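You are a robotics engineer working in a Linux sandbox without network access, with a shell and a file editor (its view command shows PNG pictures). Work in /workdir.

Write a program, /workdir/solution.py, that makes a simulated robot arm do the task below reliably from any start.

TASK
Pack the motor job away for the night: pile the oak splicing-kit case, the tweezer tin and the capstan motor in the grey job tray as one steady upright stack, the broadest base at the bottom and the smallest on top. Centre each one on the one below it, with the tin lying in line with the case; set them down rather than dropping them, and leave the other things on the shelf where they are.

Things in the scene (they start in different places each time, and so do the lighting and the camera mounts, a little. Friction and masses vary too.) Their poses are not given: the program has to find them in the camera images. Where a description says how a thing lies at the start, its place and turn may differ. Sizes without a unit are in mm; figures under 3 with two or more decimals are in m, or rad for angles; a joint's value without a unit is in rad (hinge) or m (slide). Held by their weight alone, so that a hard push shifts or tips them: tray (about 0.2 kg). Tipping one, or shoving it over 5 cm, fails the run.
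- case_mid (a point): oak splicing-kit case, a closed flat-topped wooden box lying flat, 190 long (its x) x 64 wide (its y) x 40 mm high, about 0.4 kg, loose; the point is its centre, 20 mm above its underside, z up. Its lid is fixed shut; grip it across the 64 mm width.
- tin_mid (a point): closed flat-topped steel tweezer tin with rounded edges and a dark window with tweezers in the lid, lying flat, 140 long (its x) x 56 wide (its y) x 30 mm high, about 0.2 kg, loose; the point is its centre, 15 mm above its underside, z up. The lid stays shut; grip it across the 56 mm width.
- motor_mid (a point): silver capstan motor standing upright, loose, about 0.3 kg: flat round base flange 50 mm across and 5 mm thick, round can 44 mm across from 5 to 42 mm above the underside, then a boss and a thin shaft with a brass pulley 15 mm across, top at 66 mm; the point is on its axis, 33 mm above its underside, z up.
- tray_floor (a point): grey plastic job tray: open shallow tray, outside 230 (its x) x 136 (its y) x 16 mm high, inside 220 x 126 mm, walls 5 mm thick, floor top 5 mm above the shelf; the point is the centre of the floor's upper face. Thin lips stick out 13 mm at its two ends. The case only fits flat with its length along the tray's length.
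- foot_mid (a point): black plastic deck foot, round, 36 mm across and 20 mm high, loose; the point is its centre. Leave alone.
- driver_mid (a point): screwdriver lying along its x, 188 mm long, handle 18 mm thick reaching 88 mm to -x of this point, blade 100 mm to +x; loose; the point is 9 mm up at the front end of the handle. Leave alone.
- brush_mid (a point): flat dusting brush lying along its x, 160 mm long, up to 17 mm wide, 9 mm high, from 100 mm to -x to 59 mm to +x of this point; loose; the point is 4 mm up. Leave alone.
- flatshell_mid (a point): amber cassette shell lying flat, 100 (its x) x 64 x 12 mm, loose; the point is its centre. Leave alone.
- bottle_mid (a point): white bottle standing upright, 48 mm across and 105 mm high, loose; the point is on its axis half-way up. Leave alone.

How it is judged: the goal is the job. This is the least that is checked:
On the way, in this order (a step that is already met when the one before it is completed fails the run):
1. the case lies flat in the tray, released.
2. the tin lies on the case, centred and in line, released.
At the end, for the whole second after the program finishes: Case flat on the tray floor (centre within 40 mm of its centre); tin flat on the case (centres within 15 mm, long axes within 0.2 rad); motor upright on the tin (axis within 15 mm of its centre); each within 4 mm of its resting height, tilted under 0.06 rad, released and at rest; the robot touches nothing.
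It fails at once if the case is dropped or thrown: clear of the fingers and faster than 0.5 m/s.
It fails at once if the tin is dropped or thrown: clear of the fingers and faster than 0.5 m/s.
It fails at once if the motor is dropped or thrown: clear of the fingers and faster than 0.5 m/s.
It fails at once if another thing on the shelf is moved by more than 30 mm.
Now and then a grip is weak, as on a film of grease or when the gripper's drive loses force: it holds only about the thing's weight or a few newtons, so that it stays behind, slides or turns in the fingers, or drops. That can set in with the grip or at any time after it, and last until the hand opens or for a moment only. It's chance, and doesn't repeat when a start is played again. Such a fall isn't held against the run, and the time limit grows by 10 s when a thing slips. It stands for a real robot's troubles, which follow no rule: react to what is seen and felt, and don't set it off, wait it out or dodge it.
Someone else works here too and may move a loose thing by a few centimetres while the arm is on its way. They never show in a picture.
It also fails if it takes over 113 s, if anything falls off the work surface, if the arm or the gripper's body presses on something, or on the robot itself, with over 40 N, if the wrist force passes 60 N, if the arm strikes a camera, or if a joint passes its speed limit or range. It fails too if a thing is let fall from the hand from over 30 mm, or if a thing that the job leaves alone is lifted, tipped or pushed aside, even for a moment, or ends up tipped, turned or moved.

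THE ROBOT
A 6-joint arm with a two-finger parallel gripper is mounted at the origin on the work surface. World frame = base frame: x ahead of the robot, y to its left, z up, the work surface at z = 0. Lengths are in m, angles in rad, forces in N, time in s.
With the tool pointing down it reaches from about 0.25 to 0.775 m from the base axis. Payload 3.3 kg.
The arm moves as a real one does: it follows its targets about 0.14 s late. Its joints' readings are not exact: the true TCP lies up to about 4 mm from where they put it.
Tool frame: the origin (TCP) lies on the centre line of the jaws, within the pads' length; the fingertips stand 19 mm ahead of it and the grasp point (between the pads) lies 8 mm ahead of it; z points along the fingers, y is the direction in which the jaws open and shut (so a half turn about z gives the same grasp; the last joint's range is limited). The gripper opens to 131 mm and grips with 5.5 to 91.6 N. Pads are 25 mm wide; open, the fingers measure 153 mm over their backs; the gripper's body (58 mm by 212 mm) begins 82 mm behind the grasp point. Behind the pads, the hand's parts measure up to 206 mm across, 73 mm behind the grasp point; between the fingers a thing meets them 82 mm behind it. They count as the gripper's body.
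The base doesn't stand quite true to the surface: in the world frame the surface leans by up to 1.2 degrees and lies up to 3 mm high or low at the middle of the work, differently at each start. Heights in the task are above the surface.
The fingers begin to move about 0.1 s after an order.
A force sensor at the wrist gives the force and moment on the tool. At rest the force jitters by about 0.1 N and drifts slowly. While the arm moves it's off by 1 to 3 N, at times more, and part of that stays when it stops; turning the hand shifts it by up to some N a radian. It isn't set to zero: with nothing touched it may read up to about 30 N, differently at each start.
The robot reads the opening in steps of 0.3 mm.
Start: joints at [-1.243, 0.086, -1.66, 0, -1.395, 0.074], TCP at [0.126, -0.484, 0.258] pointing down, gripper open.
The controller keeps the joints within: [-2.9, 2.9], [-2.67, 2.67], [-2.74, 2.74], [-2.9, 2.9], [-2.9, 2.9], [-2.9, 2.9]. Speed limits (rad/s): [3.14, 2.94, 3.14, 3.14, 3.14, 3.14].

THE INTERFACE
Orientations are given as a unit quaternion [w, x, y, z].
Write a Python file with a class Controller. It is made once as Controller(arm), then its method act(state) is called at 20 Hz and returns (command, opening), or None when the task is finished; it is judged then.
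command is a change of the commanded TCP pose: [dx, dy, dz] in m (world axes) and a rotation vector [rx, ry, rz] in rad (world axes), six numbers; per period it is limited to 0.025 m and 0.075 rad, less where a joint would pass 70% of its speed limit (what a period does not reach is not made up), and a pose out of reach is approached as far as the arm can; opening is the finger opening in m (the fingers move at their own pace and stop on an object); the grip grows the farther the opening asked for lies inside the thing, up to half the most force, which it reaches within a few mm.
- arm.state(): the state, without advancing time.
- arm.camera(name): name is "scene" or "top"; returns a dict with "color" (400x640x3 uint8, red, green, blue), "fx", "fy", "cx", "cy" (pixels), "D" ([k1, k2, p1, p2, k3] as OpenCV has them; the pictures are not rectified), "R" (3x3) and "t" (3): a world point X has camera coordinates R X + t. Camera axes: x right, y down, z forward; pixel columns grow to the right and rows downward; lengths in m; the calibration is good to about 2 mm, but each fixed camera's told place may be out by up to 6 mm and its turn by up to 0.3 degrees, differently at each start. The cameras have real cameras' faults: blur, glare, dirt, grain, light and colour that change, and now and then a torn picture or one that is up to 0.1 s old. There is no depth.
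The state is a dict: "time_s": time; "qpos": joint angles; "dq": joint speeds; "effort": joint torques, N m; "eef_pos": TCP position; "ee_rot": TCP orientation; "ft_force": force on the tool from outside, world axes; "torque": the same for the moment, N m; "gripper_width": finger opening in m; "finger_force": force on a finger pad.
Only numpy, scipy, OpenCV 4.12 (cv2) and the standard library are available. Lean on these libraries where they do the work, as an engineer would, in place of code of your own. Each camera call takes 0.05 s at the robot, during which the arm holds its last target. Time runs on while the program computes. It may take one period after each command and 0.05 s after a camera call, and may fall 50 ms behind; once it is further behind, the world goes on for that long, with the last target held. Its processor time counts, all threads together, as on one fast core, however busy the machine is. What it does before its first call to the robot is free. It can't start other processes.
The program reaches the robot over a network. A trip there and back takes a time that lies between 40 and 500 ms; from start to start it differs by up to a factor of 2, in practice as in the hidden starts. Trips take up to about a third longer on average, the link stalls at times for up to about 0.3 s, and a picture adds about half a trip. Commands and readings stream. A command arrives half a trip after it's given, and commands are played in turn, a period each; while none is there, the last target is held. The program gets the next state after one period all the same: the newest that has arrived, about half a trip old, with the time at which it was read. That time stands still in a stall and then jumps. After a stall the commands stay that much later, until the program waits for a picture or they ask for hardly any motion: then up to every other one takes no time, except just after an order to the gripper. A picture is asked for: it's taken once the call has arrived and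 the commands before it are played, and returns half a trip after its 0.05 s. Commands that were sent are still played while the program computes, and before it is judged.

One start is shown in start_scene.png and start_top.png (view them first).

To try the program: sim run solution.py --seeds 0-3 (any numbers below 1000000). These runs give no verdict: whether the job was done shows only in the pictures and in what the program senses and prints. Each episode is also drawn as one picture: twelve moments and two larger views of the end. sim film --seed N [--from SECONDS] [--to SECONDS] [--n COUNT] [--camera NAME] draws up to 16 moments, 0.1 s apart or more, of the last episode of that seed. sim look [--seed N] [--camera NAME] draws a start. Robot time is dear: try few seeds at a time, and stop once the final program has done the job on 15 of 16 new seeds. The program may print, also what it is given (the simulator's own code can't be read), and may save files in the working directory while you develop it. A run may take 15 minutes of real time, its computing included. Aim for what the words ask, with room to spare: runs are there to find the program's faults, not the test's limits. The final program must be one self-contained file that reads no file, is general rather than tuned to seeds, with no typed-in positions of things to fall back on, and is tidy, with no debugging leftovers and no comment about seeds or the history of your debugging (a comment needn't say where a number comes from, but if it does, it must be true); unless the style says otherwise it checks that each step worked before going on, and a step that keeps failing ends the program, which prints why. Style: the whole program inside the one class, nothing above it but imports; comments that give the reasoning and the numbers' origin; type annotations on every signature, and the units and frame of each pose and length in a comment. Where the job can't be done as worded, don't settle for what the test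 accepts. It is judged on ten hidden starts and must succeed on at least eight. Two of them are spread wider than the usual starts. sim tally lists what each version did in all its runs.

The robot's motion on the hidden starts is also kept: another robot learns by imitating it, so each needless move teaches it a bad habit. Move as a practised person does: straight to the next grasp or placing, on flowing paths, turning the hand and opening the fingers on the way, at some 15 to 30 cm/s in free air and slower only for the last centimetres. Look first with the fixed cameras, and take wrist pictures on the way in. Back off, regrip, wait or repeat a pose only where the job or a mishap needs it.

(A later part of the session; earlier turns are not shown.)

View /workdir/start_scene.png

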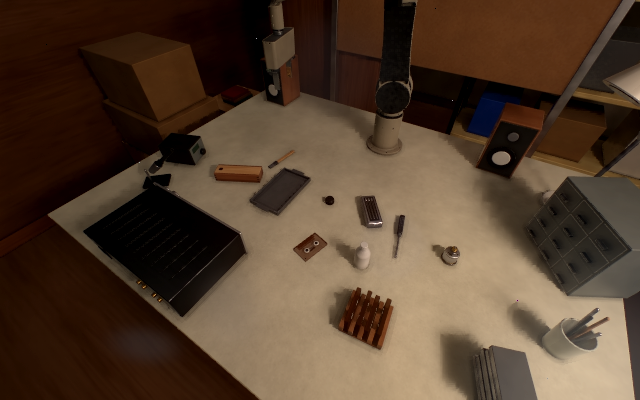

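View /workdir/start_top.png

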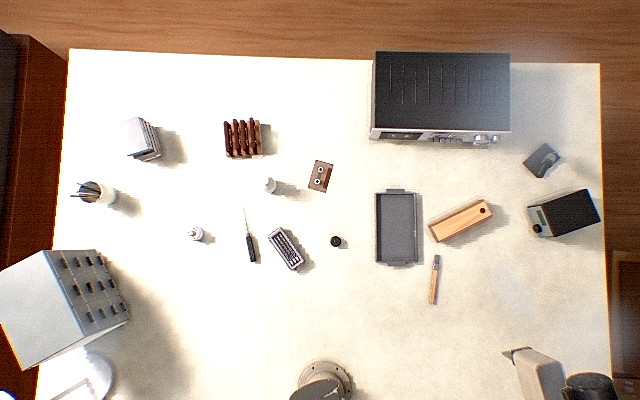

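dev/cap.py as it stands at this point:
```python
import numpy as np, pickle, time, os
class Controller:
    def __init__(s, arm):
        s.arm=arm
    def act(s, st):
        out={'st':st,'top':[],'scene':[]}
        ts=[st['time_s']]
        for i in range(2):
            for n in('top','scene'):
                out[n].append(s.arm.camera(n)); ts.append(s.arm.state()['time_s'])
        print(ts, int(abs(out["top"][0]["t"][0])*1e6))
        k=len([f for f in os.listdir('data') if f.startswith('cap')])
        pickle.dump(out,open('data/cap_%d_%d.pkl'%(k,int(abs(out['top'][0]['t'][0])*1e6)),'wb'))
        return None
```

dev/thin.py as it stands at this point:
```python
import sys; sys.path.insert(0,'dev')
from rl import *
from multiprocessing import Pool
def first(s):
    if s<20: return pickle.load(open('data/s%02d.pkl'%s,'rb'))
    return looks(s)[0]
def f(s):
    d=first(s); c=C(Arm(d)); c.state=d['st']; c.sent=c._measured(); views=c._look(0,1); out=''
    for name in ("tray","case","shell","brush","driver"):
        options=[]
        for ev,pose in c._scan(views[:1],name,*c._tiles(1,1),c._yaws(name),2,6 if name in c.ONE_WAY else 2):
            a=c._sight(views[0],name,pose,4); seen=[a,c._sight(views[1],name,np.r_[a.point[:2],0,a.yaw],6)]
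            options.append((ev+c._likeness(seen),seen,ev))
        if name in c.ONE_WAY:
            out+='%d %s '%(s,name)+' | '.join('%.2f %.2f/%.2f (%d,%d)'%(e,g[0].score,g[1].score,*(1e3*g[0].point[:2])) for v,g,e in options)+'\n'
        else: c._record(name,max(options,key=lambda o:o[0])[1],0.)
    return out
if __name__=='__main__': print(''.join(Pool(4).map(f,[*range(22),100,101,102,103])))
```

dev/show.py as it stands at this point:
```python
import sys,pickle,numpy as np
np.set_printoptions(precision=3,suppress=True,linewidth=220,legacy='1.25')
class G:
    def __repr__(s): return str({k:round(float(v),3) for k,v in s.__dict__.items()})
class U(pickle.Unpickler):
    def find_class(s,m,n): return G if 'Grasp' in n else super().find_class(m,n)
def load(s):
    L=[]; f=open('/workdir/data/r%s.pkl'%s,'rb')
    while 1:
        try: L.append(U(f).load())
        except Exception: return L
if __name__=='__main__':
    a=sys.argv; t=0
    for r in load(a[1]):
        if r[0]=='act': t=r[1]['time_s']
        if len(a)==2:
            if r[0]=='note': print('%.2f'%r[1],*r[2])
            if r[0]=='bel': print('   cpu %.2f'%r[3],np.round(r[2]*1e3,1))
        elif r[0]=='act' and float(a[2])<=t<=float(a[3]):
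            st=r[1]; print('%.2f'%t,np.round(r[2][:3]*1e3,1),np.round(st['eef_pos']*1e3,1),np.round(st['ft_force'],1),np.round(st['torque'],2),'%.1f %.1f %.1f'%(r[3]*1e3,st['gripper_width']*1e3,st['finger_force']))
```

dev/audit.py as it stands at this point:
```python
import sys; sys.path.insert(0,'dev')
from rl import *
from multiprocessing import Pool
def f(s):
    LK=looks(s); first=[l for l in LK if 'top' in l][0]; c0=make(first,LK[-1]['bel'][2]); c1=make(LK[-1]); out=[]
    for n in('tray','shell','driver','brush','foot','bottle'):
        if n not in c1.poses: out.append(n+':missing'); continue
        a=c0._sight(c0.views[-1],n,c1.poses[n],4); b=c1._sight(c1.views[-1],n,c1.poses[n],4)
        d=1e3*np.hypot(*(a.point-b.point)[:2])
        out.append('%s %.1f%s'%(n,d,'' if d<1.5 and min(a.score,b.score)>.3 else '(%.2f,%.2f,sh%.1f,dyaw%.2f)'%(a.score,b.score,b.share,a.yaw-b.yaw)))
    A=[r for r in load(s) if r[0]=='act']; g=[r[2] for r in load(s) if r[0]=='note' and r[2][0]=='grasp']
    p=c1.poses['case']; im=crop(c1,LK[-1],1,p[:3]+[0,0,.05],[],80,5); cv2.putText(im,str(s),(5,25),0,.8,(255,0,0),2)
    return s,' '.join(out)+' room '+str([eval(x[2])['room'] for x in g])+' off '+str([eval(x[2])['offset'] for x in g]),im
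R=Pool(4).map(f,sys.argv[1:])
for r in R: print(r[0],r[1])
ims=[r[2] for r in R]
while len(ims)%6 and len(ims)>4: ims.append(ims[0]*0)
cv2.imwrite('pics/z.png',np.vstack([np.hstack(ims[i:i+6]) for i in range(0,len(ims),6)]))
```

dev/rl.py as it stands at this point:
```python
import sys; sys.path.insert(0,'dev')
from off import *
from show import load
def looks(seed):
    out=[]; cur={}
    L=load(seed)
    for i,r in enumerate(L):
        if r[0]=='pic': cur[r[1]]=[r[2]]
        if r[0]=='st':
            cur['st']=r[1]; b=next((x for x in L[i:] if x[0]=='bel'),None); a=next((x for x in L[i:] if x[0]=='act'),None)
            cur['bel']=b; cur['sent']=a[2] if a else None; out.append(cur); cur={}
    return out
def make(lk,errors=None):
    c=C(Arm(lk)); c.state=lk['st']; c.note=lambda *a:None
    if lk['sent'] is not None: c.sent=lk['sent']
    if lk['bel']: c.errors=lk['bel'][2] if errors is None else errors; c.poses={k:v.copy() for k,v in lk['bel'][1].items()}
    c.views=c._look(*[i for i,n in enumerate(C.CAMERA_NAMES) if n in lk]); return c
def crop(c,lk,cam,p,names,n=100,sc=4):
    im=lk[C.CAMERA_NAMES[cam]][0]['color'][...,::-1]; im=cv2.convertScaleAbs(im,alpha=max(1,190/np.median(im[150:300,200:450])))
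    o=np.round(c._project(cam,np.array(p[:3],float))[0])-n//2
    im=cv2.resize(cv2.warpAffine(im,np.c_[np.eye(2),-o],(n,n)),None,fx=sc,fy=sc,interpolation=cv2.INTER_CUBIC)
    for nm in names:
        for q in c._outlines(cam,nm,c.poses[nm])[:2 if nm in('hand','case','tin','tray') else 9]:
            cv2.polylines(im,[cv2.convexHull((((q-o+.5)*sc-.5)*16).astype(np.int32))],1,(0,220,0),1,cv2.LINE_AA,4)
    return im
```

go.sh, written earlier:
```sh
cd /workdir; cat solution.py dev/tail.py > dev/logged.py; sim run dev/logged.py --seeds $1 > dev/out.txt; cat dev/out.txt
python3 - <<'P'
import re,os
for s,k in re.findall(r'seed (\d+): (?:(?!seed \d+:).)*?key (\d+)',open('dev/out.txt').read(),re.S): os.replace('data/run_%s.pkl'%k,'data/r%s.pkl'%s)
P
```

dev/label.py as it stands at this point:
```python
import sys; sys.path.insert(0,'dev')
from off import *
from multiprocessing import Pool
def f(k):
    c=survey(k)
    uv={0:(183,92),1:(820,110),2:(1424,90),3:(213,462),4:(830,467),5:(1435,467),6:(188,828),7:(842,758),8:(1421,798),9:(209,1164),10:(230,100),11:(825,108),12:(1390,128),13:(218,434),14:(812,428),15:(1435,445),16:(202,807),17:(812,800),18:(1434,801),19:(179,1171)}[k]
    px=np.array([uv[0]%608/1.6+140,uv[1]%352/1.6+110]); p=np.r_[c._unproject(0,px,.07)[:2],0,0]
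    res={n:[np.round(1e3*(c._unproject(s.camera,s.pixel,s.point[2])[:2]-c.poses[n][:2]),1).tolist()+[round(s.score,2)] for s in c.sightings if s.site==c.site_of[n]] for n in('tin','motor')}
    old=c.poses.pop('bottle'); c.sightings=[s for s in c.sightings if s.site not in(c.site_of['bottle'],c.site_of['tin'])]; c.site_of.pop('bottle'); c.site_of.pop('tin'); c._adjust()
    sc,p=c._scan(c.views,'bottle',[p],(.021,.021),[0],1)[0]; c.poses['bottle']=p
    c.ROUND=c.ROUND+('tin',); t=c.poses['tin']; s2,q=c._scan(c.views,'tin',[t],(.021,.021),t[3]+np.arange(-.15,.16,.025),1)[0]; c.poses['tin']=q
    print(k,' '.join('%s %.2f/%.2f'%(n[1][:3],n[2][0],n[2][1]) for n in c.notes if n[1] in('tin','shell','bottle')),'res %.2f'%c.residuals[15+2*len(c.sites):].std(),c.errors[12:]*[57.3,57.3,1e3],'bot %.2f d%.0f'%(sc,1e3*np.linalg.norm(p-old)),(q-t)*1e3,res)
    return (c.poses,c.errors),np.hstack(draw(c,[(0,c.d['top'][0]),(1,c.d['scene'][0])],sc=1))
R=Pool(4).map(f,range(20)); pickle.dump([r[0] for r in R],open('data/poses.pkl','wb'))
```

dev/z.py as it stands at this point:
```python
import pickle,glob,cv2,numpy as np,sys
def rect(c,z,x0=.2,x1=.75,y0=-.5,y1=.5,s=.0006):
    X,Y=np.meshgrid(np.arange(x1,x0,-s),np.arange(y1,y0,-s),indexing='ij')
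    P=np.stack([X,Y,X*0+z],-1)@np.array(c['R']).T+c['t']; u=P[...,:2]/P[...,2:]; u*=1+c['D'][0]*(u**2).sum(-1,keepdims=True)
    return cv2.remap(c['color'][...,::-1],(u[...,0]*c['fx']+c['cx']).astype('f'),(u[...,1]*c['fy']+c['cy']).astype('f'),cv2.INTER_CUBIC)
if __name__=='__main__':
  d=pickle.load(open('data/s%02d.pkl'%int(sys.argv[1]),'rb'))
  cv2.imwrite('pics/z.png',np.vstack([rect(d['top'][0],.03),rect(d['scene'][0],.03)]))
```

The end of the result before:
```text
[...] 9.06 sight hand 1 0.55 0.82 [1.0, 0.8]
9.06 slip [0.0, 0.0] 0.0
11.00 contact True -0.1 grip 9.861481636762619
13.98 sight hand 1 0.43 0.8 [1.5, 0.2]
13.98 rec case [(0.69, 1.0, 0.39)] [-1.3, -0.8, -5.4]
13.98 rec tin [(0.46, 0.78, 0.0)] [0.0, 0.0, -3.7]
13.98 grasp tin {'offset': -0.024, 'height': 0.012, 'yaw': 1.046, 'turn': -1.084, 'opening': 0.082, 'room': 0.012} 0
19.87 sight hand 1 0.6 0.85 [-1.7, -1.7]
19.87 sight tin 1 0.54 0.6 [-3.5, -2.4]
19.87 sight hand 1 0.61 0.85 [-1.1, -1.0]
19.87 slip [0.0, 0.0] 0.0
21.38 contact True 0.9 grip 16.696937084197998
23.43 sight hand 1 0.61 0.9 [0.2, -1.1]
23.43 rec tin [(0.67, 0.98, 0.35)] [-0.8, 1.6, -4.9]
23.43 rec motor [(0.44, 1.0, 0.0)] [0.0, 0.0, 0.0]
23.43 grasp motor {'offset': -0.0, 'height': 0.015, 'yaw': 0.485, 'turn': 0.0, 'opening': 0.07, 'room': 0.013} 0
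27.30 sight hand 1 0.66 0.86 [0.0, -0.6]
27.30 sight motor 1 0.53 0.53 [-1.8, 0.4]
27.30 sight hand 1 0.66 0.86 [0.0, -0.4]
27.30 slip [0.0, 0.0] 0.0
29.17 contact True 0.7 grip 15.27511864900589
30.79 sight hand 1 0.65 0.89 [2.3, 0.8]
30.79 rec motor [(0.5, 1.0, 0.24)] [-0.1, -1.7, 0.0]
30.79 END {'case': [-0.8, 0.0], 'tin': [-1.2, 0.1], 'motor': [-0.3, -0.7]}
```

```bash
cd /workdir && export OPENBLAS_NUM_THREADS=1; cat solution.py dev/tail.py > dev/forced.py; cat >> dev/forced.py <<'P'
_B2=Controller
class Controller(_B2):
    done=set()
    def _check(s,views,target=None):
        un=list(s.unchecked)
        yield from super()._check(views,target)
        for n in un+([target] if target else []):
            k=(n,s.poses[n][2]>0)
            if k in s.done: continue
            s.done.add(k); old=s.poses[n].copy()
            s.poses[n]=old*[1,1,0,1]+[.04,-.03,0,0]
            yield from s._search(n,nearby=k!=('motor',False))
            print('search',k,round(s.state['time_s'],1),_mm(s.poses[n]-old))
P
sim run dev/forced.py --seeds 203-204 | grep -v -e drawn -e key
mkdir -p data/old; mv data/cap_* data/old/ 2>/dev/null; sim run dev/cap.py --seeds 300-329 > dev/capout.txt; tail -3 dev/capout.txt; ls data | grep -c cap_
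```

```text
seed 203: ran (40.27 s, 4.46 s of it while the program computed)
  peaks (forces smoothed over 0.04 s; joint_speed as a share of its limit): {'wrist_N': 20.23, 'joint_speed': 0.28}; upsets: ['case was moved 23 mm at 4.4 s']
  printed:
    search ('case', np.False_) 6.6 [-0.0, -0.1, 0.0, 3.8]
    search ('case', np.True_) 16.7 [0.4, 0.2, 0.0, 15.3]
    search ('tin', np.False_) 17.8 [1.0, -1.4, 0.0, -3.0]
    search ('tin', np.True_) 26.9 [0.5, 1.1, 0.0, 8.2]
    search ('motor', np.False_) 29.5 [-0.0, 0.3, 0.0, 0.0]
    search ('motor', np.True_) 38.7 [0.5, -0.9, 0.0, -498.6]
    Done: the case, the tin and the motor are stacked in the tray.
seed 204: ran (38.72 s, 3.52 s of it while the program computed)
  peaks (forces smoothed over 0.04 s; joint_speed as a share of its limit): {'wrist_N': 21.92, 'joint_speed': 0.3}
  printed:
    search ('case', np.False_) 5.1 [0.5, 0.4, 0.0, 2.7]
    The grip on the case is weak; gripping again.
    search ('case', np.True_) 16.2 [1.2, 1.0, 0.0, -2.7]
    search ('tin', np.False_) 16.9 [-0.0, -0.7, 0.0, -2.8]
    search ('tin', np.True_) 26.3 [2.1, 2.1, 0.0, -4.1]
    search ('motor', np.False_) 28.5 [0.1, 0.3, 0.0, 0.0]
    search ('motor', np.True_) 37.2 [-0.1, 0.0, 0.0, 59.6]
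    Done: the case, the tin and the motor are stacked in the tray.
2 run
  printed:
    [0.0, 0.275, 0.625, 1.0167, 1.3917] 13965
30 run
30
```

```bash
cd /workdir && export OPENBLAS_NUM_THREADS=1; cat > dev/sv2.py <<'P'
import sys,re; sys.path.insert(0,'dev')
from thin import *
K=re.findall(r'seed (\d+): ran.*?\] (\d+)',open('dev/capout.txt').read(),re.S)
def g(sk):
    s,k=sk; d=pickle.load(open(glob.glob('data/cap_*_%s.pkl'%k)[0],'rb')); out=[]; cs=[]
    for i in(0,1):
        c=C(Arm(d,i)); c.state=d['st']; c.sent=c._measured()
        try: c._survey()
        except C.Stop as e: out.append('STOP %s'%e)
        cs.append(c)
    c=cs[0]; diff={n:round(1e3*np.hypot(*(c.poses[n]-cs[1].poses[n])[:2])) if n in c.poses and n in cs[1].poses else 999 for n in C.THINGS}
    try: rooms=[round(1e3*c._plan_grasp(n).room) for n in C.STACK[:1]]
    except Exception as e: rooms=repr(e)
    im=draw(c,[(0,d['top'][0])],sc=1)[0]; cv2.putText(im,str(s),(5,20),0,.6,(255,0,0),2)
    return '%s %s %s %s doubts %d %s'%(s,out,{n:v for n,v in diff.items() if v>2},' '.join('%s %.2f/%.2f'%(n[:3],*c.clarity[n]) for n in('tray','case','tin','motor','bottle')),len(c.doubts),rooms),im
R=Pool(4).map(g,K)
for r in R: print(r[0])
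ims=[r[1] for r in R]
while len(ims)%5: ims.append(ims[0]*0)
cv2.imwrite('pics/z.png',np.vstack([np.hstack(ims[i:i+5]) for i in range(0,len(ims),5)]))
P
python3 dev/sv2.py
```

View /workdir/pics/z.png

```text
300 [] {} tra 0.60/0.63 cas 0.64/0.73 tin 0.64/0.80 mot 0.61/0.75 bot 0.34/0.37 doubts 0 [10]
301 [] {} tra 0.60/0.58 cas 0.62/0.76 tin 0.68/0.79 mot 0.58/0.69 bot 0.37/0.36 doubts 0 [10]
302 [] {} tra 0.57/0.68 cas 0.70/0.72 tin 0.51/0.69 mot 0.57/0.71 bot 0.38/0.42 doubts 0 [10]
303 [] {} tra 0.59/0.53 cas 0.61/0.74 tin 0.67/0.71 mot 0.54/0.69 bot 0.37/0.42 doubts 0 [10]
304 [] {} tra 0.52/0.65 cas 0.69/0.72 tin 0.57/0.63 mot 0.57/0.73 bot 0.39/0.32 doubts 0 [10]
305 [] {} tra 0.56/0.71 cas 0.67/0.78 tin 0.68/0.76 mot 0.49/0.65 bot 0.43/0.40 doubts 0 [10]
306 [] {} tra 0.51/0.60 cas 0.67/0.77 tin 0.73/0.79 mot 0.58/0.56 bot 0.38/0.31 doubts 0 [10]
307 [] {} tra 0.57/0.73 cas 0.74/0.76 tin 0.65/0.79 mot 0.61/0.69 bot 0.36/0.33 doubts 0 [10]
308 [] {} tra 0.54/0.67 cas 0.60/0.76 tin 0.66/0.78 mot 0.54/0.69 bot 0.47/0.34 doubts 0 [10]
309 [] {} tra 0.52/0.75 cas 0.70/0.77 tin 0.62/0.75 mot 0.55/0.65 bot 0.39/0.28 doubts 0 [10]
310 [] {} tra 0.57/0.59 cas 0.56/0.72 tin 0.70/0.68 mot 0.64/0.65 bot 0.37/0.37 doubts 0 [10]
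311 [] {} tra 0.57/0.62 cas 0.67/0.77 tin 0.69/0.80 mot 0.61/0.70 bot 0.39/0.39 doubts 0 [10]
312 [] {} tra 0.58/0.64 cas 0.72/0.74 tin 0.62/0.63 mot 0.56/0.69 bot 0.37/0.41 doubts 0 [12]
313 [] {} tra 0.60/0.77 cas 0.68/0.76 tin 0.70/0.73 mot 0.56/0.69 bot 0.30/0.35 doubts 0 [10]
314 [] {} tra 0.54/0.47 cas 0.73/0.71 tin 0.58/0.70 mot 0.51/0.43 bot 0.45/0.26 doubts 0 [10]
315 [] {} tra 0.59/0.78 cas 0.65/0.71 tin 0.69/0.67 mot 0.56/0.59 bot 0.33/0.35 doubts 0 [10]
316 [] {} tra 0.51/0.69 cas 0.62/0.63 tin 0.67/0.60 mot 0.52/0.66 bot 0.38/0.44 doubts 0 [10]
317 [] {} tra 0.56/0.66 cas 0.60/0.71 tin 0.47/0.61 mot 0.57/0.53 bot 0.34/0.28 doubts 0 [10]
318 [] {} tra 0.57/0.76 cas 0.71/0.76 tin 0.55/0.68 mot 0.61/0.64 bot 0.34/0.33 doubts 0 [10]
319 [] {} tra 0.55/0.75 cas 0.69/0.77 tin 0.65/0.55 mot 0.60/0.55 bot 0.39/0.29 doubts 0 [10]
320 [] {} tra 0.54/0.77 cas 0.63/0.75 tin 0.71/0.77 mot 0.59/0.75 bot 0.46/0.38 doubts 0 [10]
321 [] {} tra 0.55/0.56 cas 0.67/0.77 tin 0.74/0.74 mot 0.58/0.57 bot 0.39/0.39 doubts 0 [11]
322 [] {} tra 0.49/0.65 cas 0.76/0.74 tin 0.56/0.72 mot 0.55/0.67 bot 0.37/0.29 doubts 0 [10]
323 [] {} tra 0.54/0.74 cas 0.64/0.76 tin 0.68/0.61 mot 0.63/0.68 bot 0.34/0.37 doubts 0 [10]
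324 [] {} tra 0.56/0.62 cas 0.71/0.76 tin 0.59/0.54 mot 0.51/0.69 bot 0.38/0.39 doubts 0 [10]
325 [] {} tra 0.53/0.76 cas 0.67/0.67 tin 0.71/0.75 mot 0.61/0.64 bot 0.37/0.40 doubts 0 [10]
326 [] {} tra 0.59/0.77 cas 0.69/0.75 tin 0.63/0.71 mot 0.52/0.62 bot 0.51/0.42 doubts 0 [10]
327 [] {} tra 0.54/0.62 cas 0.64/0.75 tin 0.73/0.76 mot 0.52/0.63 bot 0.39/0.36 doubts 0 [10]
328 [] {} tra 0.58/0.77 cas 0.63/0.67 tin 0.60/0.75 mot 0.68/0.69 bot 0.36/0.36 doubts 0 [10]
329 [] {} tra 0.53/0.67 cas 0.75/0.75 tin 0.70/0.73 mot 0.67/0.68 bot 0.35/0.36 doubts 0 [10]
```

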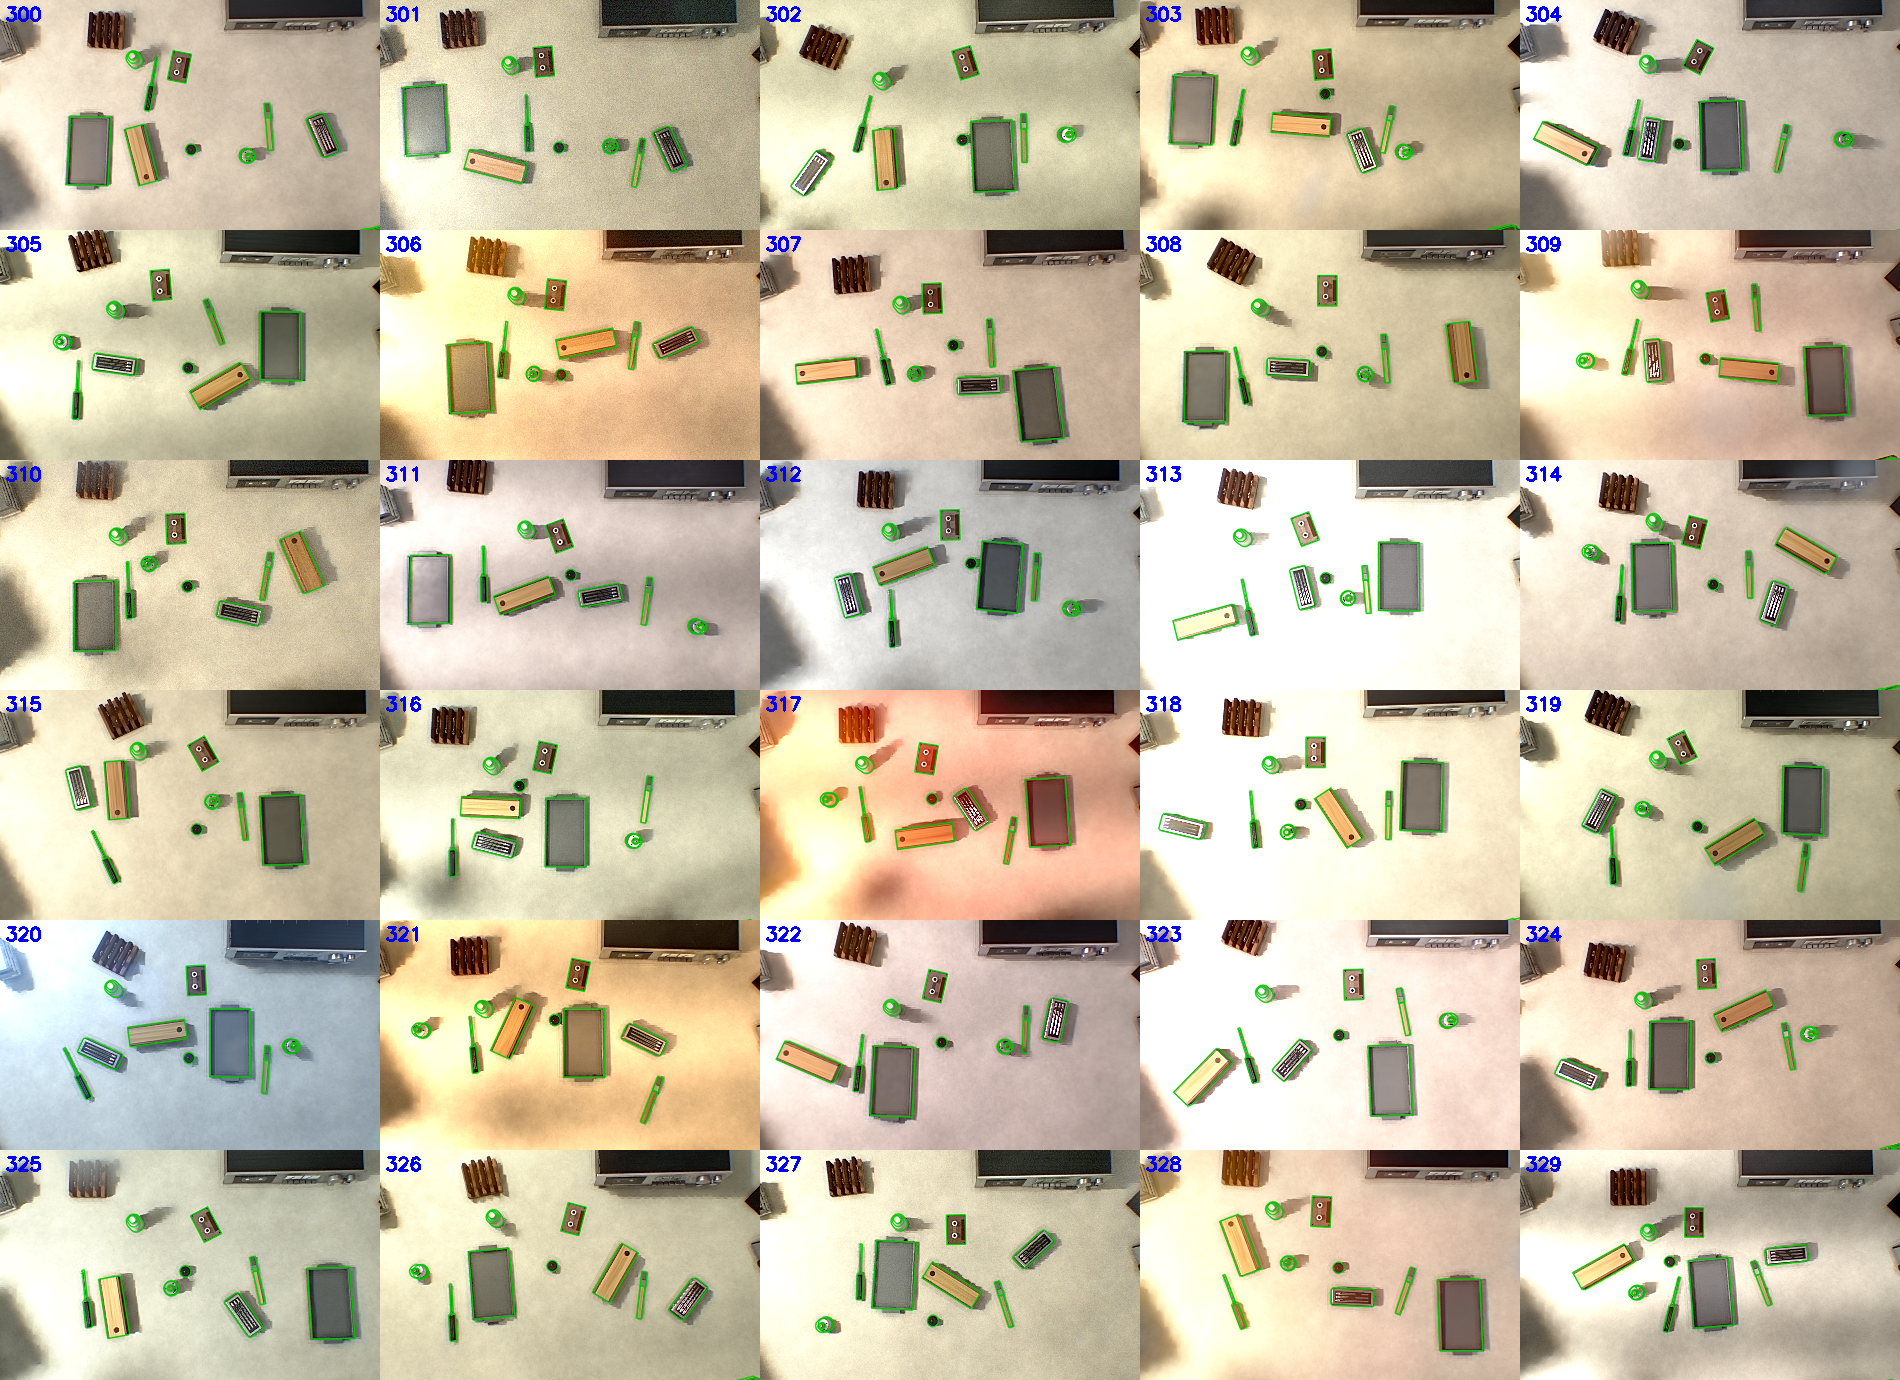

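```bash
cd /workdir && export OPENBLAS_NUM_THREADS=1; for s in 304 314 321; do bash dev/go.sh $s | grep -v -e drawn -e printed -e key -e '1 run'; python3 dev/show.py $s | grep -e rec -e grasp -e END -e SEARCH -e contact; done; python3 dev/audit.py 304 314 321 203
```

View /workdir/pics/z.png

```text
seed 304: ran (31.29 s, 2.52 s of it while the program computed)
  peaks (forces smoothed over 0.04 s; joint_speed as a share of its limit): {'wrist_N': 21.52, 'joint_speed': 0.32}
    Done: the case, the tin and the motor are stacked in the tray.
6.79 rec case [(0.67, 0.55, 0.0), (0.69, 0.81, 0.0)] [0.0, 0.0, 0.5]
6.79 grasp case {'offset': -0.0, 'height': 0.015, 'yaw': 1.104, 'turn': -1.098, 'opening': 0.084, 'room': 0.01} 0
12.72 contact True 0.1 grip 9.980982542037964
14.88 rec case [(0.66, 1.0, 0.33)] [1.0, -2.4, -3.3]
14.88 rec tin [(0.55, 0.79, 0.0)] [0.0, 0.0, 1.5]
14.88 grasp tin {'offset': -0.0, 'height': 0.012, 'yaw': -0.17, 'turn': 0.173, 'opening': 0.076, 'room': 0.008} 0
19.61 contact True 0.6 grip 11.52626171708107
22.30 rec tin [(0.69, 1.0, 0.22)] [-1.5, -0.4, 25.6]
22.30 rec motor [(0.73, 1.0, 0.0)] [0.0, 0.0, 0.0]
22.30 grasp motor {'offset': -0.0, 'height': 0.015, 'yaw': 0.527, 'turn': 0.0, 'opening': 0.07, 'room': 0.013} 0
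28.28 contact True 0.2 grip 15.28690829873085
29.80 rec motor [(0.54, 1.0, 0.22)] [4.3, 1.0, 0.0]
29.80 END {'case': [1.3, -1.9], 'tin': [-1.5, -0.4], 'motor': [4.0, 1.7]}
seed 314: ran (30.11 s, 1.87 s of it while the program computed)
  peaks (forces smoothed over 0.04 s; joint_speed as a share of its limit): {'wrist_N': 27.63, 'joint_speed': 0.29}; upsets: ['case was moved 18 mm at 3.4 s']
    Done: the case, the tin and the motor are stacked in the tray.
4.91 rec case [(0.65, 0.4, 0.0), (0.72, 0.94, 0.0)] [2.0, 18.2, 1.6]
4.91 grasp case {'offset': -0.0, 'height': 0.015, 'yaw': -2.115, 'turn': 2.126, 'opening': 0.084, 'room': 0.01} 0
11.53 contact True -0.1 grip 10.289946645498276
14.44 rec case [(0.56, 1.0, 0.1)] [3.9, -0.1, -7.1]
14.44 rec tin [(0.7, 0.82, 0.0)] [0.0, 0.0, -3.3]
14.44 grasp tin {'offset': -0.0, 'height': 0.012, 'yaw': -0.341, 'turn': 0.345, 'opening': 0.082, 'room': 0.013} 0
20.18 contact True 1.2 grip 11.183621138334274
22.26 rec tin [(0.57, 1.0, 0.22)] [-0.3, 1.4, -9.9]
22.26 rec motor [(0.42, 1.0, 0.0)] [0.0, 0.0, 0.0]
22.26 grasp motor {'offset': -0.0, 'height': 0.015, 'yaw': 0.004, 'turn': 0.0, 'opening': 0.07, 'room': 0.013} 0
26.97 contact True 4.6 grip 15.474669635295868
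28.55 rec motor [(0.52, 1.0, 0.01)] [1.4, 1.8, 0.0]
28.55 END {'case': [3.4, -0.5], 'tin': [-0.8, 0.0], 'motor': [1.5, -0.2]}
seed 321: ran (31.28 s, 2.44 s of it while the program computed)
  peaks (forces smoothed over 0.04 s; joint_speed as a share of its limit): {'wrist_N': 17.5, 'joint_speed': 0.5}
    Done: the case, the tin and the motor are stacked in the tray.
6.21 rec case [(0.57, 0.47, 0.0), (0.72, 0.7, 0.0)] [0.0, 0.0, 0.6]
6.21 grasp case {'offset': -0.0, 'height': 0.023, 'yaw': -0.399, 'turn': 0.411, 'opening': 0.09, 'room': 0.011} 0
11.64 contact True -0.2 grip 11.796396374702454
13.82 rec case [(0.71, 1.0, 0.36)] [-2.1, -2.2, 0.7]
13.82 rec tin [(0.71, 0.86, 0.0)] [0.0, 0.0, 3.0]
13.82 grasp tin {'offset': -0.0, 'height': 0.012, 'yaw': 1.146, 'turn': -1.133, 'opening': 0.082, 'room': 0.013} 0
18.37 contact True 2.9 grip 10.872269868850708
21.55 rec tin [(0.59, 1.0, 0.33)] [1.0, 1.4, -7.6]
21.55 rec motor [(0.55, 1.0, 0.0)] [0.0, 0.0, 0.0]
21.55 grasp motor {'offset': -0.0, 'height': 0.015, 'yaw': 0.013, 'turn': 0.0, 'opening': 0.07, 'room': 0.013} 0
28.17 contact True 1.1 grip 15.275379717350006
29.77 rec motor [(0.47, 0.97, 0.22)] [3.9, -1.8, 0.0]
29.77 END {'case': [-1.9, -2.0], 'tin': [1.0, 0.0], 'motor': [4.7, -0.3]}
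304 tray 4.7(0.66,0.65,sh0.7,dyaw-0.03) shell 0.1 driver 0.4 brush 0.3 foot 0.4 bottle 0.4 room [0.01, 0.008, 0.013] off [-0.0, -0.0, -0.0]
314 tray 1.7(0.49,0.53,sh0.8,dyaw-0.00) shell 0.0 driver 0.2 brush 0.3 foot 0.1 bottle 0.4(0.26,0.24,sh1.0,dyaw0.00) room [0.01, 0.013, 0.013] off [-0.0, -0.0, -0.0]
321 tray 5.3(0.57,0.50,sh0.6,dyaw-0.05) shell 0.0 driver 0.1 brush 0.3 foot 0.1 bottle 0.1 room [0.011, 0.013, 0.013] off [-0.0, -0.0, -0.0]
203 tray 9.9(0.54,0.57,sh0.7,dyaw-0.02) shell 0.1 driver 0.1 brush 2.9(0.74,0.73,sh0.4,dyaw-0.04) foot 2.9(0.74,0.74,sh1.0,dyaw0.00) bottle 0.2(0.26,0.21,sh1.0,dyaw0.00) room [0.01, 0.012, 0.013] off [-0.0, -0.024, -0.0]
```

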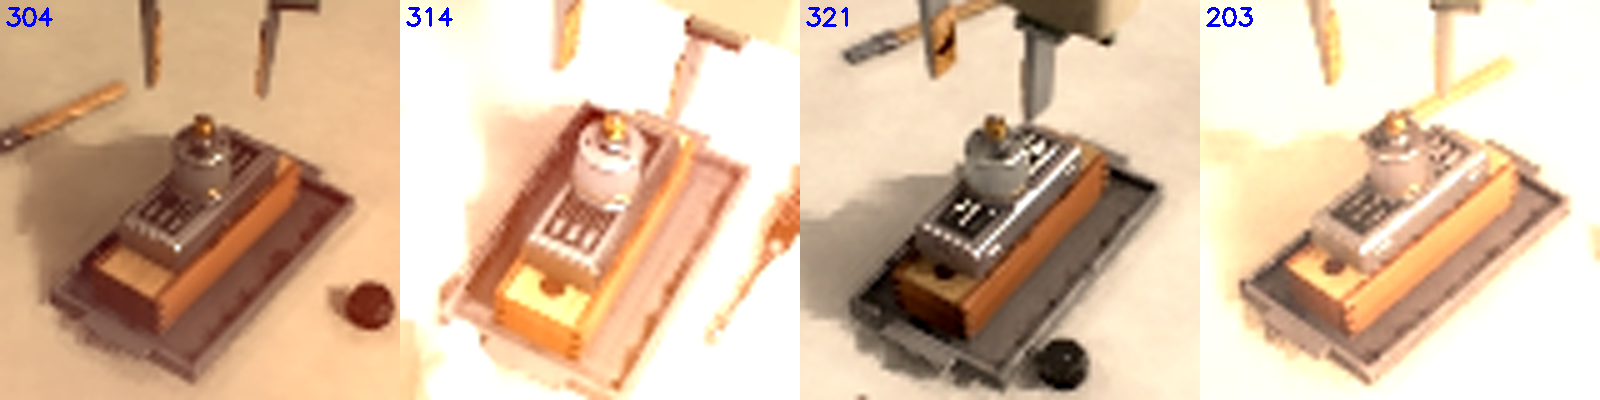

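```bash
cd /workdir && export OPENBLAS_NUM_THREADS=1; python3 - <<'P'
import sys; sys.path.insert(0,'dev')
from rl import *
ims=[]
for s in (203,321,304):
    LK=looks(s); c=make(LK[-1]); p=c.poses['tray'][:3]
    ims.append(np.vstack([crop(c,lk,1,p,['tray'],90,5) for lk in (LK[0],LK[-1])]))
cv2.imwrite('pics/z.png',np.hstack(ims))
P
md5sum solution.py; sim run solution.py --seeds 400-403 | grep -v printed
```

View /workdir/pics/z.png

```text
fd0fe897093f35536216c67ac45b3cc5  solution.py
seed 400: ran (35.78 s, 2.71 s of it while the program computed)
  peaks (forces smoothed over 0.04 s; joint_speed as a share of its limit): {'wrist_N': 16.74, 'joint_speed': 0.33}
    Done: the case, the tin and the motor are stacked in the tray.
seed 401: ran (29.05 s, 2.68 s of it while the program computed)
  peaks (forces smoothed over 0.04 s; joint_speed as a share of its limit): {'wrist_N': 18.87, 'joint_speed': 0.38}; upsets: ['case was moved 19 mm at 3.8 s']
    Done: the case, the tin and the motor are stacked in the tray.
seed 402: ran (32.5 s, 2.65 s of it while the program computed)
  peaks (forces smoothed over 0.04 s; joint_speed as a share of its limit): {'wrist_N': 17.21, 'joint_speed': 0.36}; upsets: ['case was moved 20 mm at 3.9 s']
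    The foot has been moved.
    Done: the case, the tin and the motor are stacked in the tray.
seed 403: ran (37.57 s, 2.92 s of it while the program computed)
  peaks (forces smoothed over 0.04 s; joint_speed as a share of its limit): {'wrist_N': 12.5, 'joint_speed': 0.34}; upsets: ['case was moved 28 mm at 5.1 s']
    Done: the case, the tin and the motor are stacked in the tray.
seed 400 drawn, picture: /workdir/pics/film_99_400.png
seed 401 drawn, picture: /workdir/pics/film_99_401.png
seed 402 drawn, picture: /workdir/pics/film_99_402.png
seed 403 drawn, picture: /workdir/pics/film_99_403.png
4 run
```

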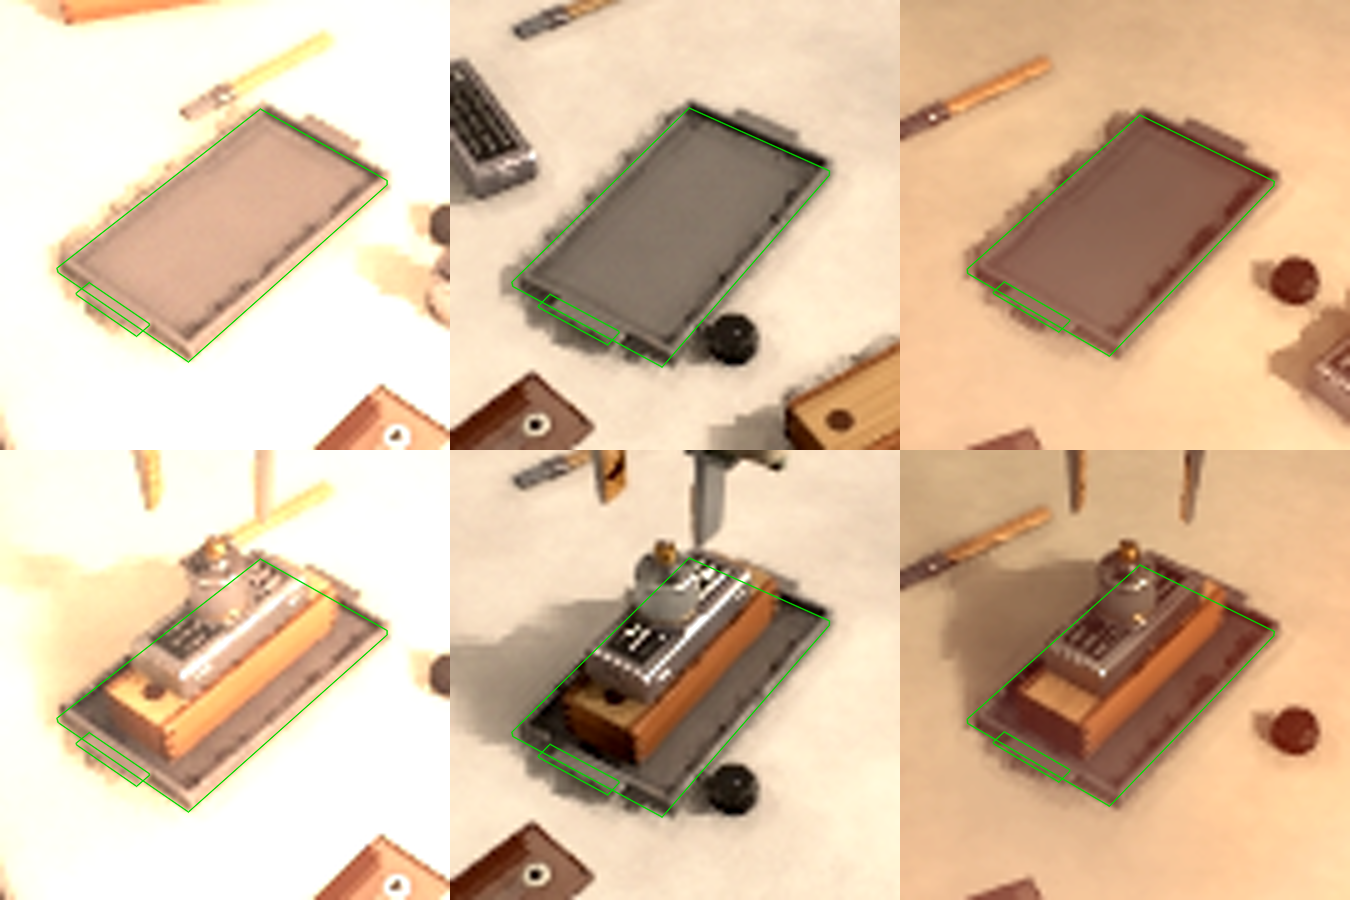

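```bash
cd /workdir && sim tally | tail -3
```

View /workdir/pics/film_99_402.png

```text
version 13, dev/logged.py: 4 runs, on seeds 203,304,314,321; peak wrist force 28 N, highest fall 0 mm, largest shift of a thing to be left alone 0 mm
version 14, dev/forced.py: 2 runs, on seeds 203-204; peak wrist force 22 N, highest fall 0 mm, largest shift of a thing to be left alone 0 mm
version 15, solution.py as it stands: 4 runs, on seeds 400-403; peak wrist force 19 N, highest fall 0 mm, largest shift of a thing to be left alone 0 mm
```

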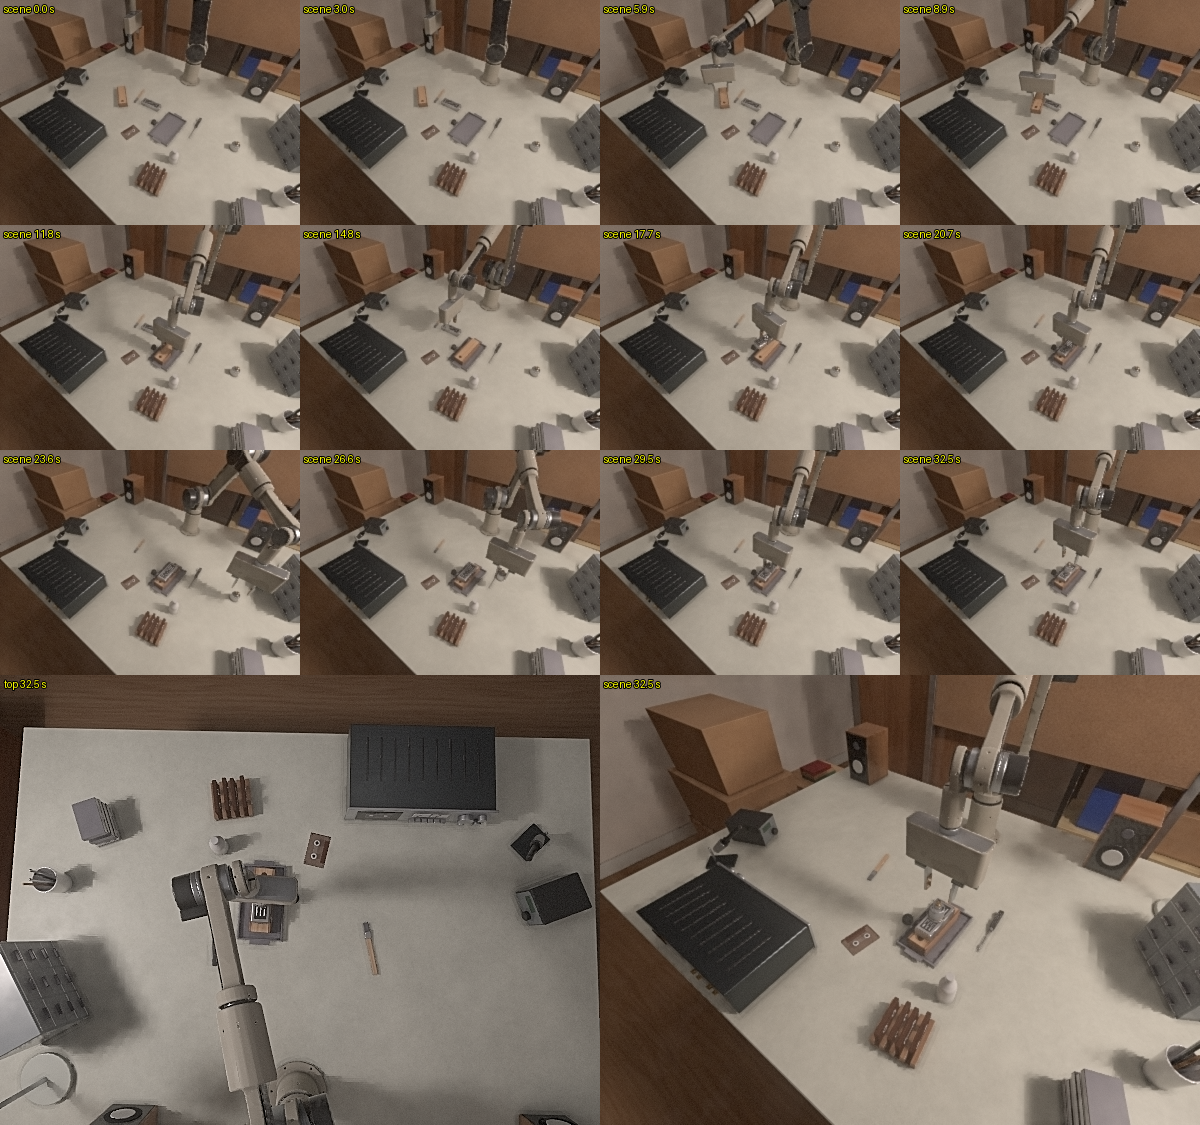

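```bash
cd /workdir && export OPENBLAS_NUM_THREADS=1; bash dev/go.sh 402 | grep -v -e drawn -e printed -e key; python3 dev/show.py 402 | grep -e foot -e END
cat > dev/fol.py <<'P'
import sys; sys.path.insert(0,'dev')
from rl import *
from multiprocessing import Pool
def f(s):
    LK=looks(s); out=''
    for i,lk in enumerate(LK[1:],1):
        if not lk['bel']: continue
        c=make(lk)
        for n in ('tray','shell','driver','brush','foot','bottle'):
            if n in LK[0]['bel'][1]: c.poses[n]=LK[0]['bel'][1][n].copy()
        for n in c.THINGS:
            if n not in c.poses or c.poses[n][2]>0: continue
            old=c.poses[n]; ev,p=c._scan(c.views,n,[old],(.06,.06),[old[3]],1)[0]
            if np.hypot(*(p-old)[:2])>.008 and ev>.2:
                e0=c._scan(c.views,n,[old],(.003,.003),[old[3]],1)[0][0]; a=c._sight(c.views[-1],n,old,2); b=c._sight(c.views[-1],n,p,2)
                out+='%d:%d %s d%.0f ev %.2f old %.2f | old %.2f sh %.2f | new %.2f sh %.2f\n'%(s,i,n,1e3*np.hypot(*(p-old)[:2]),ev,e0,a.score,a.share,b.score,b.share)
    return out
print(''.join(Pool(4).map(f,[*range(4,22),100,102,203,304,314,321,402])))
P
python3 dev/fol.py
```

```text
seed 402: ran (32.43 s, 1.97 s of it while the program computed)
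  peaks (forces smoothed over 0.04 s; joint_speed as a share of its limit): {'wrist_N': 20.12, 'joint_speed': 0.36}; upsets: ['case was moved 20 mm at 3.3 s']
    The foot has been moved.
    Done: the case, the tin and the motor are stacked in the tray.
1 run
0.72 new foot [(0.55, 1.0, 0.0), (0.43, 1.0, 0.0)] [457.2, 462.7, 0.0]
23.09 rec foot [(0.47, 1.0, 0.0)] [36.7, -55.3, 0.0]
30.85 END {'case': [3.3, -1.1], 'tin': [-0.1, 0.2], 'motor': [-3.5, -0.2]}
7:1 foot d9 ev 0.24 old 0.19 | old 0.64 sh 0.20 | new 0.63 sh 0.20
10:2 tray d21 ev 0.44 old 0.42 | old 0.57 sh 0.59 | new 0.62 sh 0.59
11:2 driver d8 ev 0.53 old 0.50 | old 0.58 sh 0.92 | new 0.57 sh 0.91
11:3 driver d8 ev 0.55 old 0.50 | old 0.58 sh 0.91 | new 0.58 sh 0.90
11:3 brush d8 ev 0.63 old 0.57 | old 0.74 sh 0.77 | new 0.74 sh 0.77
11:3 foot d8 ev 0.74 old 0.71 | old 0.77 sh 1.00 | new 0.78 sh 1.00
11:4 driver d8 ev 0.52 old 0.47 | old 0.56 sh 0.91 | new 0.56 sh 0.90
11:4 brush d8 ev 0.63 old 0.58 | old 0.78 sh 0.66 | new 0.78 sh 0.66
11:4 foot d8 ev 0.75 old 0.73 | old 0.78 sh 1.00 | new 0.78 sh 1.00
11:5 driver d8 ev 0.56 old 0.51 | old 0.59 sh 0.90 | new 0.59 sh 0.91
11:5 brush d8 ev 0.58 old 0.54 | old 0.76 sh 0.63 | new 0.76 sh 0.63
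11:6 driver d8 ev 0.53 old 0.48 | old 0.56 sh 0.91 | new 0.57 sh 0.90
11:6 brush d8 ev 0.52 old 0.50 | old 0.76 sh 0.52 | new 0.76 sh 0.52
11:7 driver d8 ev 0.51 old 0.46 | old 0.55 sh 0.91 | new 0.56 sh 0.90
11:7 brush d8 ev 0.77 old 0.72 | old 0.80 sh 0.96 | new 0.80 sh 0.96
13:3 motor d81 ev 0.24 old 0.00 | old 0.00 sh 0.01 | new 0.33 sh 0.74
20:4 tray d9 ev 0.55 old 0.49 | old 0.71 sh 0.63 | new 0.71 sh 0.63
20:4 driver d8 ev 0.57 old 0.52 | old 0.63 sh 1.00 | new 0.63 sh 1.00
20:5 tray d9 ev 0.57 old 0.49 | old 0.74 sh 0.63 | new 0.74 sh 0.63
20:5 driver d9 ev 0.54 old 0.46 | old 0.58 sh 1.00 | new 0.60 sh 1.00
20:5 brush d9 ev 0.76 old 0.63 | old 0.80 sh 1.00 | new 0.80 sh 1.00
20:6 tray d9 ev 0.56 old 0.49 | old 0.72 sh 0.63 | new 0.72 sh 0.63
20:6 driver d9 ev 0.57 old 0.51 | old 0.60 sh 1.00 | new 0.64 sh 1.00
20:6 brush d9 ev 0.78 old 0.66 | old 0.82 sh 1.00 | new 0.82 sh 1.00
20:6 bottle d9 ev 0.32 old 0.27 | old 0.35 sh 1.00 | new 0.35 sh 1.00
20:7 tray d9 ev 0.55 old 0.48 | old 0.73 sh 0.62 | new 0.73 sh 0.62
20:7 shell d9 ev 0.67 old 0.55 | old 0.71 sh 1.00 | new 0.71 sh 1.00
20:7 driver d9 ev 0.57 old 0.50 | old 0.60 sh 1.00 | new 0.63 sh 1.00
20:7 brush d9 ev 0.78 old 0.62 | old 0.82 sh 1.00 | new 0.82 sh 1.00
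20:7 bottle d9 ev 0.33 old 0.27 | old 0.35 sh 1.00 | new 0.35 sh 1.00
100:3 tray d9 ev 0.53 old 0.48 | old 0.68 sh 0.65 | new 0.68 sh 0.65
100:4 tray d9 ev 0.49 old 0.45 | old 0.63 sh 0.63 | new 0.63 sh 0.63
100:5 tray d9 ev 0.45 old 0.39 | old 0.64 sh 0.49 | new 0.64 sh 0.49
100:6 tray d9 ev 0.50 old 0.45 | old 0.64 sh 0.63 | new 0.64 sh 0.63
100:6 driver d8 ev 0.66 old 0.65 | old 0.70 sh 1.00 | new 0.71 sh 1.00
100:7 tray d9 ev 0.50 old 0.45 | old 0.64 sh 0.63 | new 0.64 sh 0.63
203:2 tray d9 ev 0.44 old 0.41 | old 0.58 sh 0.65 | new 0.58 sh 0.65
314:2 tray d18 ev 0.38 old 0.37 | old 0.51 sh 0.58 | new 0.53 sh 0.59
314:2 bottle d48 ev 0.21 old 0.18 | old 0.24 sh 1.00 | new 0.21 sh 1.00
314:4 bottle d48 ev 0.20 old 0.16 | old 0.22 sh 1.00 | new 0.21 sh 1.00
314:6 bottle d48 ev 0.20 old 0.20 | old 0.26 sh 1.00 | new 0.21 sh 1.00
321:2 tray d15 ev 0.37 old 0.36 | old 0.48 sh 0.60 | new 0.48 sh 0.63
321:3 tray d15 ev 0.48 old 0.48 | old 0.54 sh 0.82 | new 0.54 sh 0.82
402:2 tray d12 ev 0.41 old 0.37 | old 0.52 sh 0.64 | new 0.52 sh 0.63
402:2 foot d11 ev 0.44 old 0.38 | old 0.58 sh 0.60 | new 0.58 sh 0.60
402:3 foot d11 ev 0.46 old 0.39 | old 0.60 sh 0.60 | new 0.60 sh 0.61
402:4 tray d12 ev 0.41 old 0.39 | old 0.52 sh 0.66 | new 0.52 sh 0.66
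402:4 foot d11 ev 0.45 old 0.38 | old 0.57 sh 0.60 | new 0.57 sh 0.61
402:5 foot d64 ev 0.46 old 0.27 | old 0.54 sh 0.65 | new 0.46 sh 1.00
```

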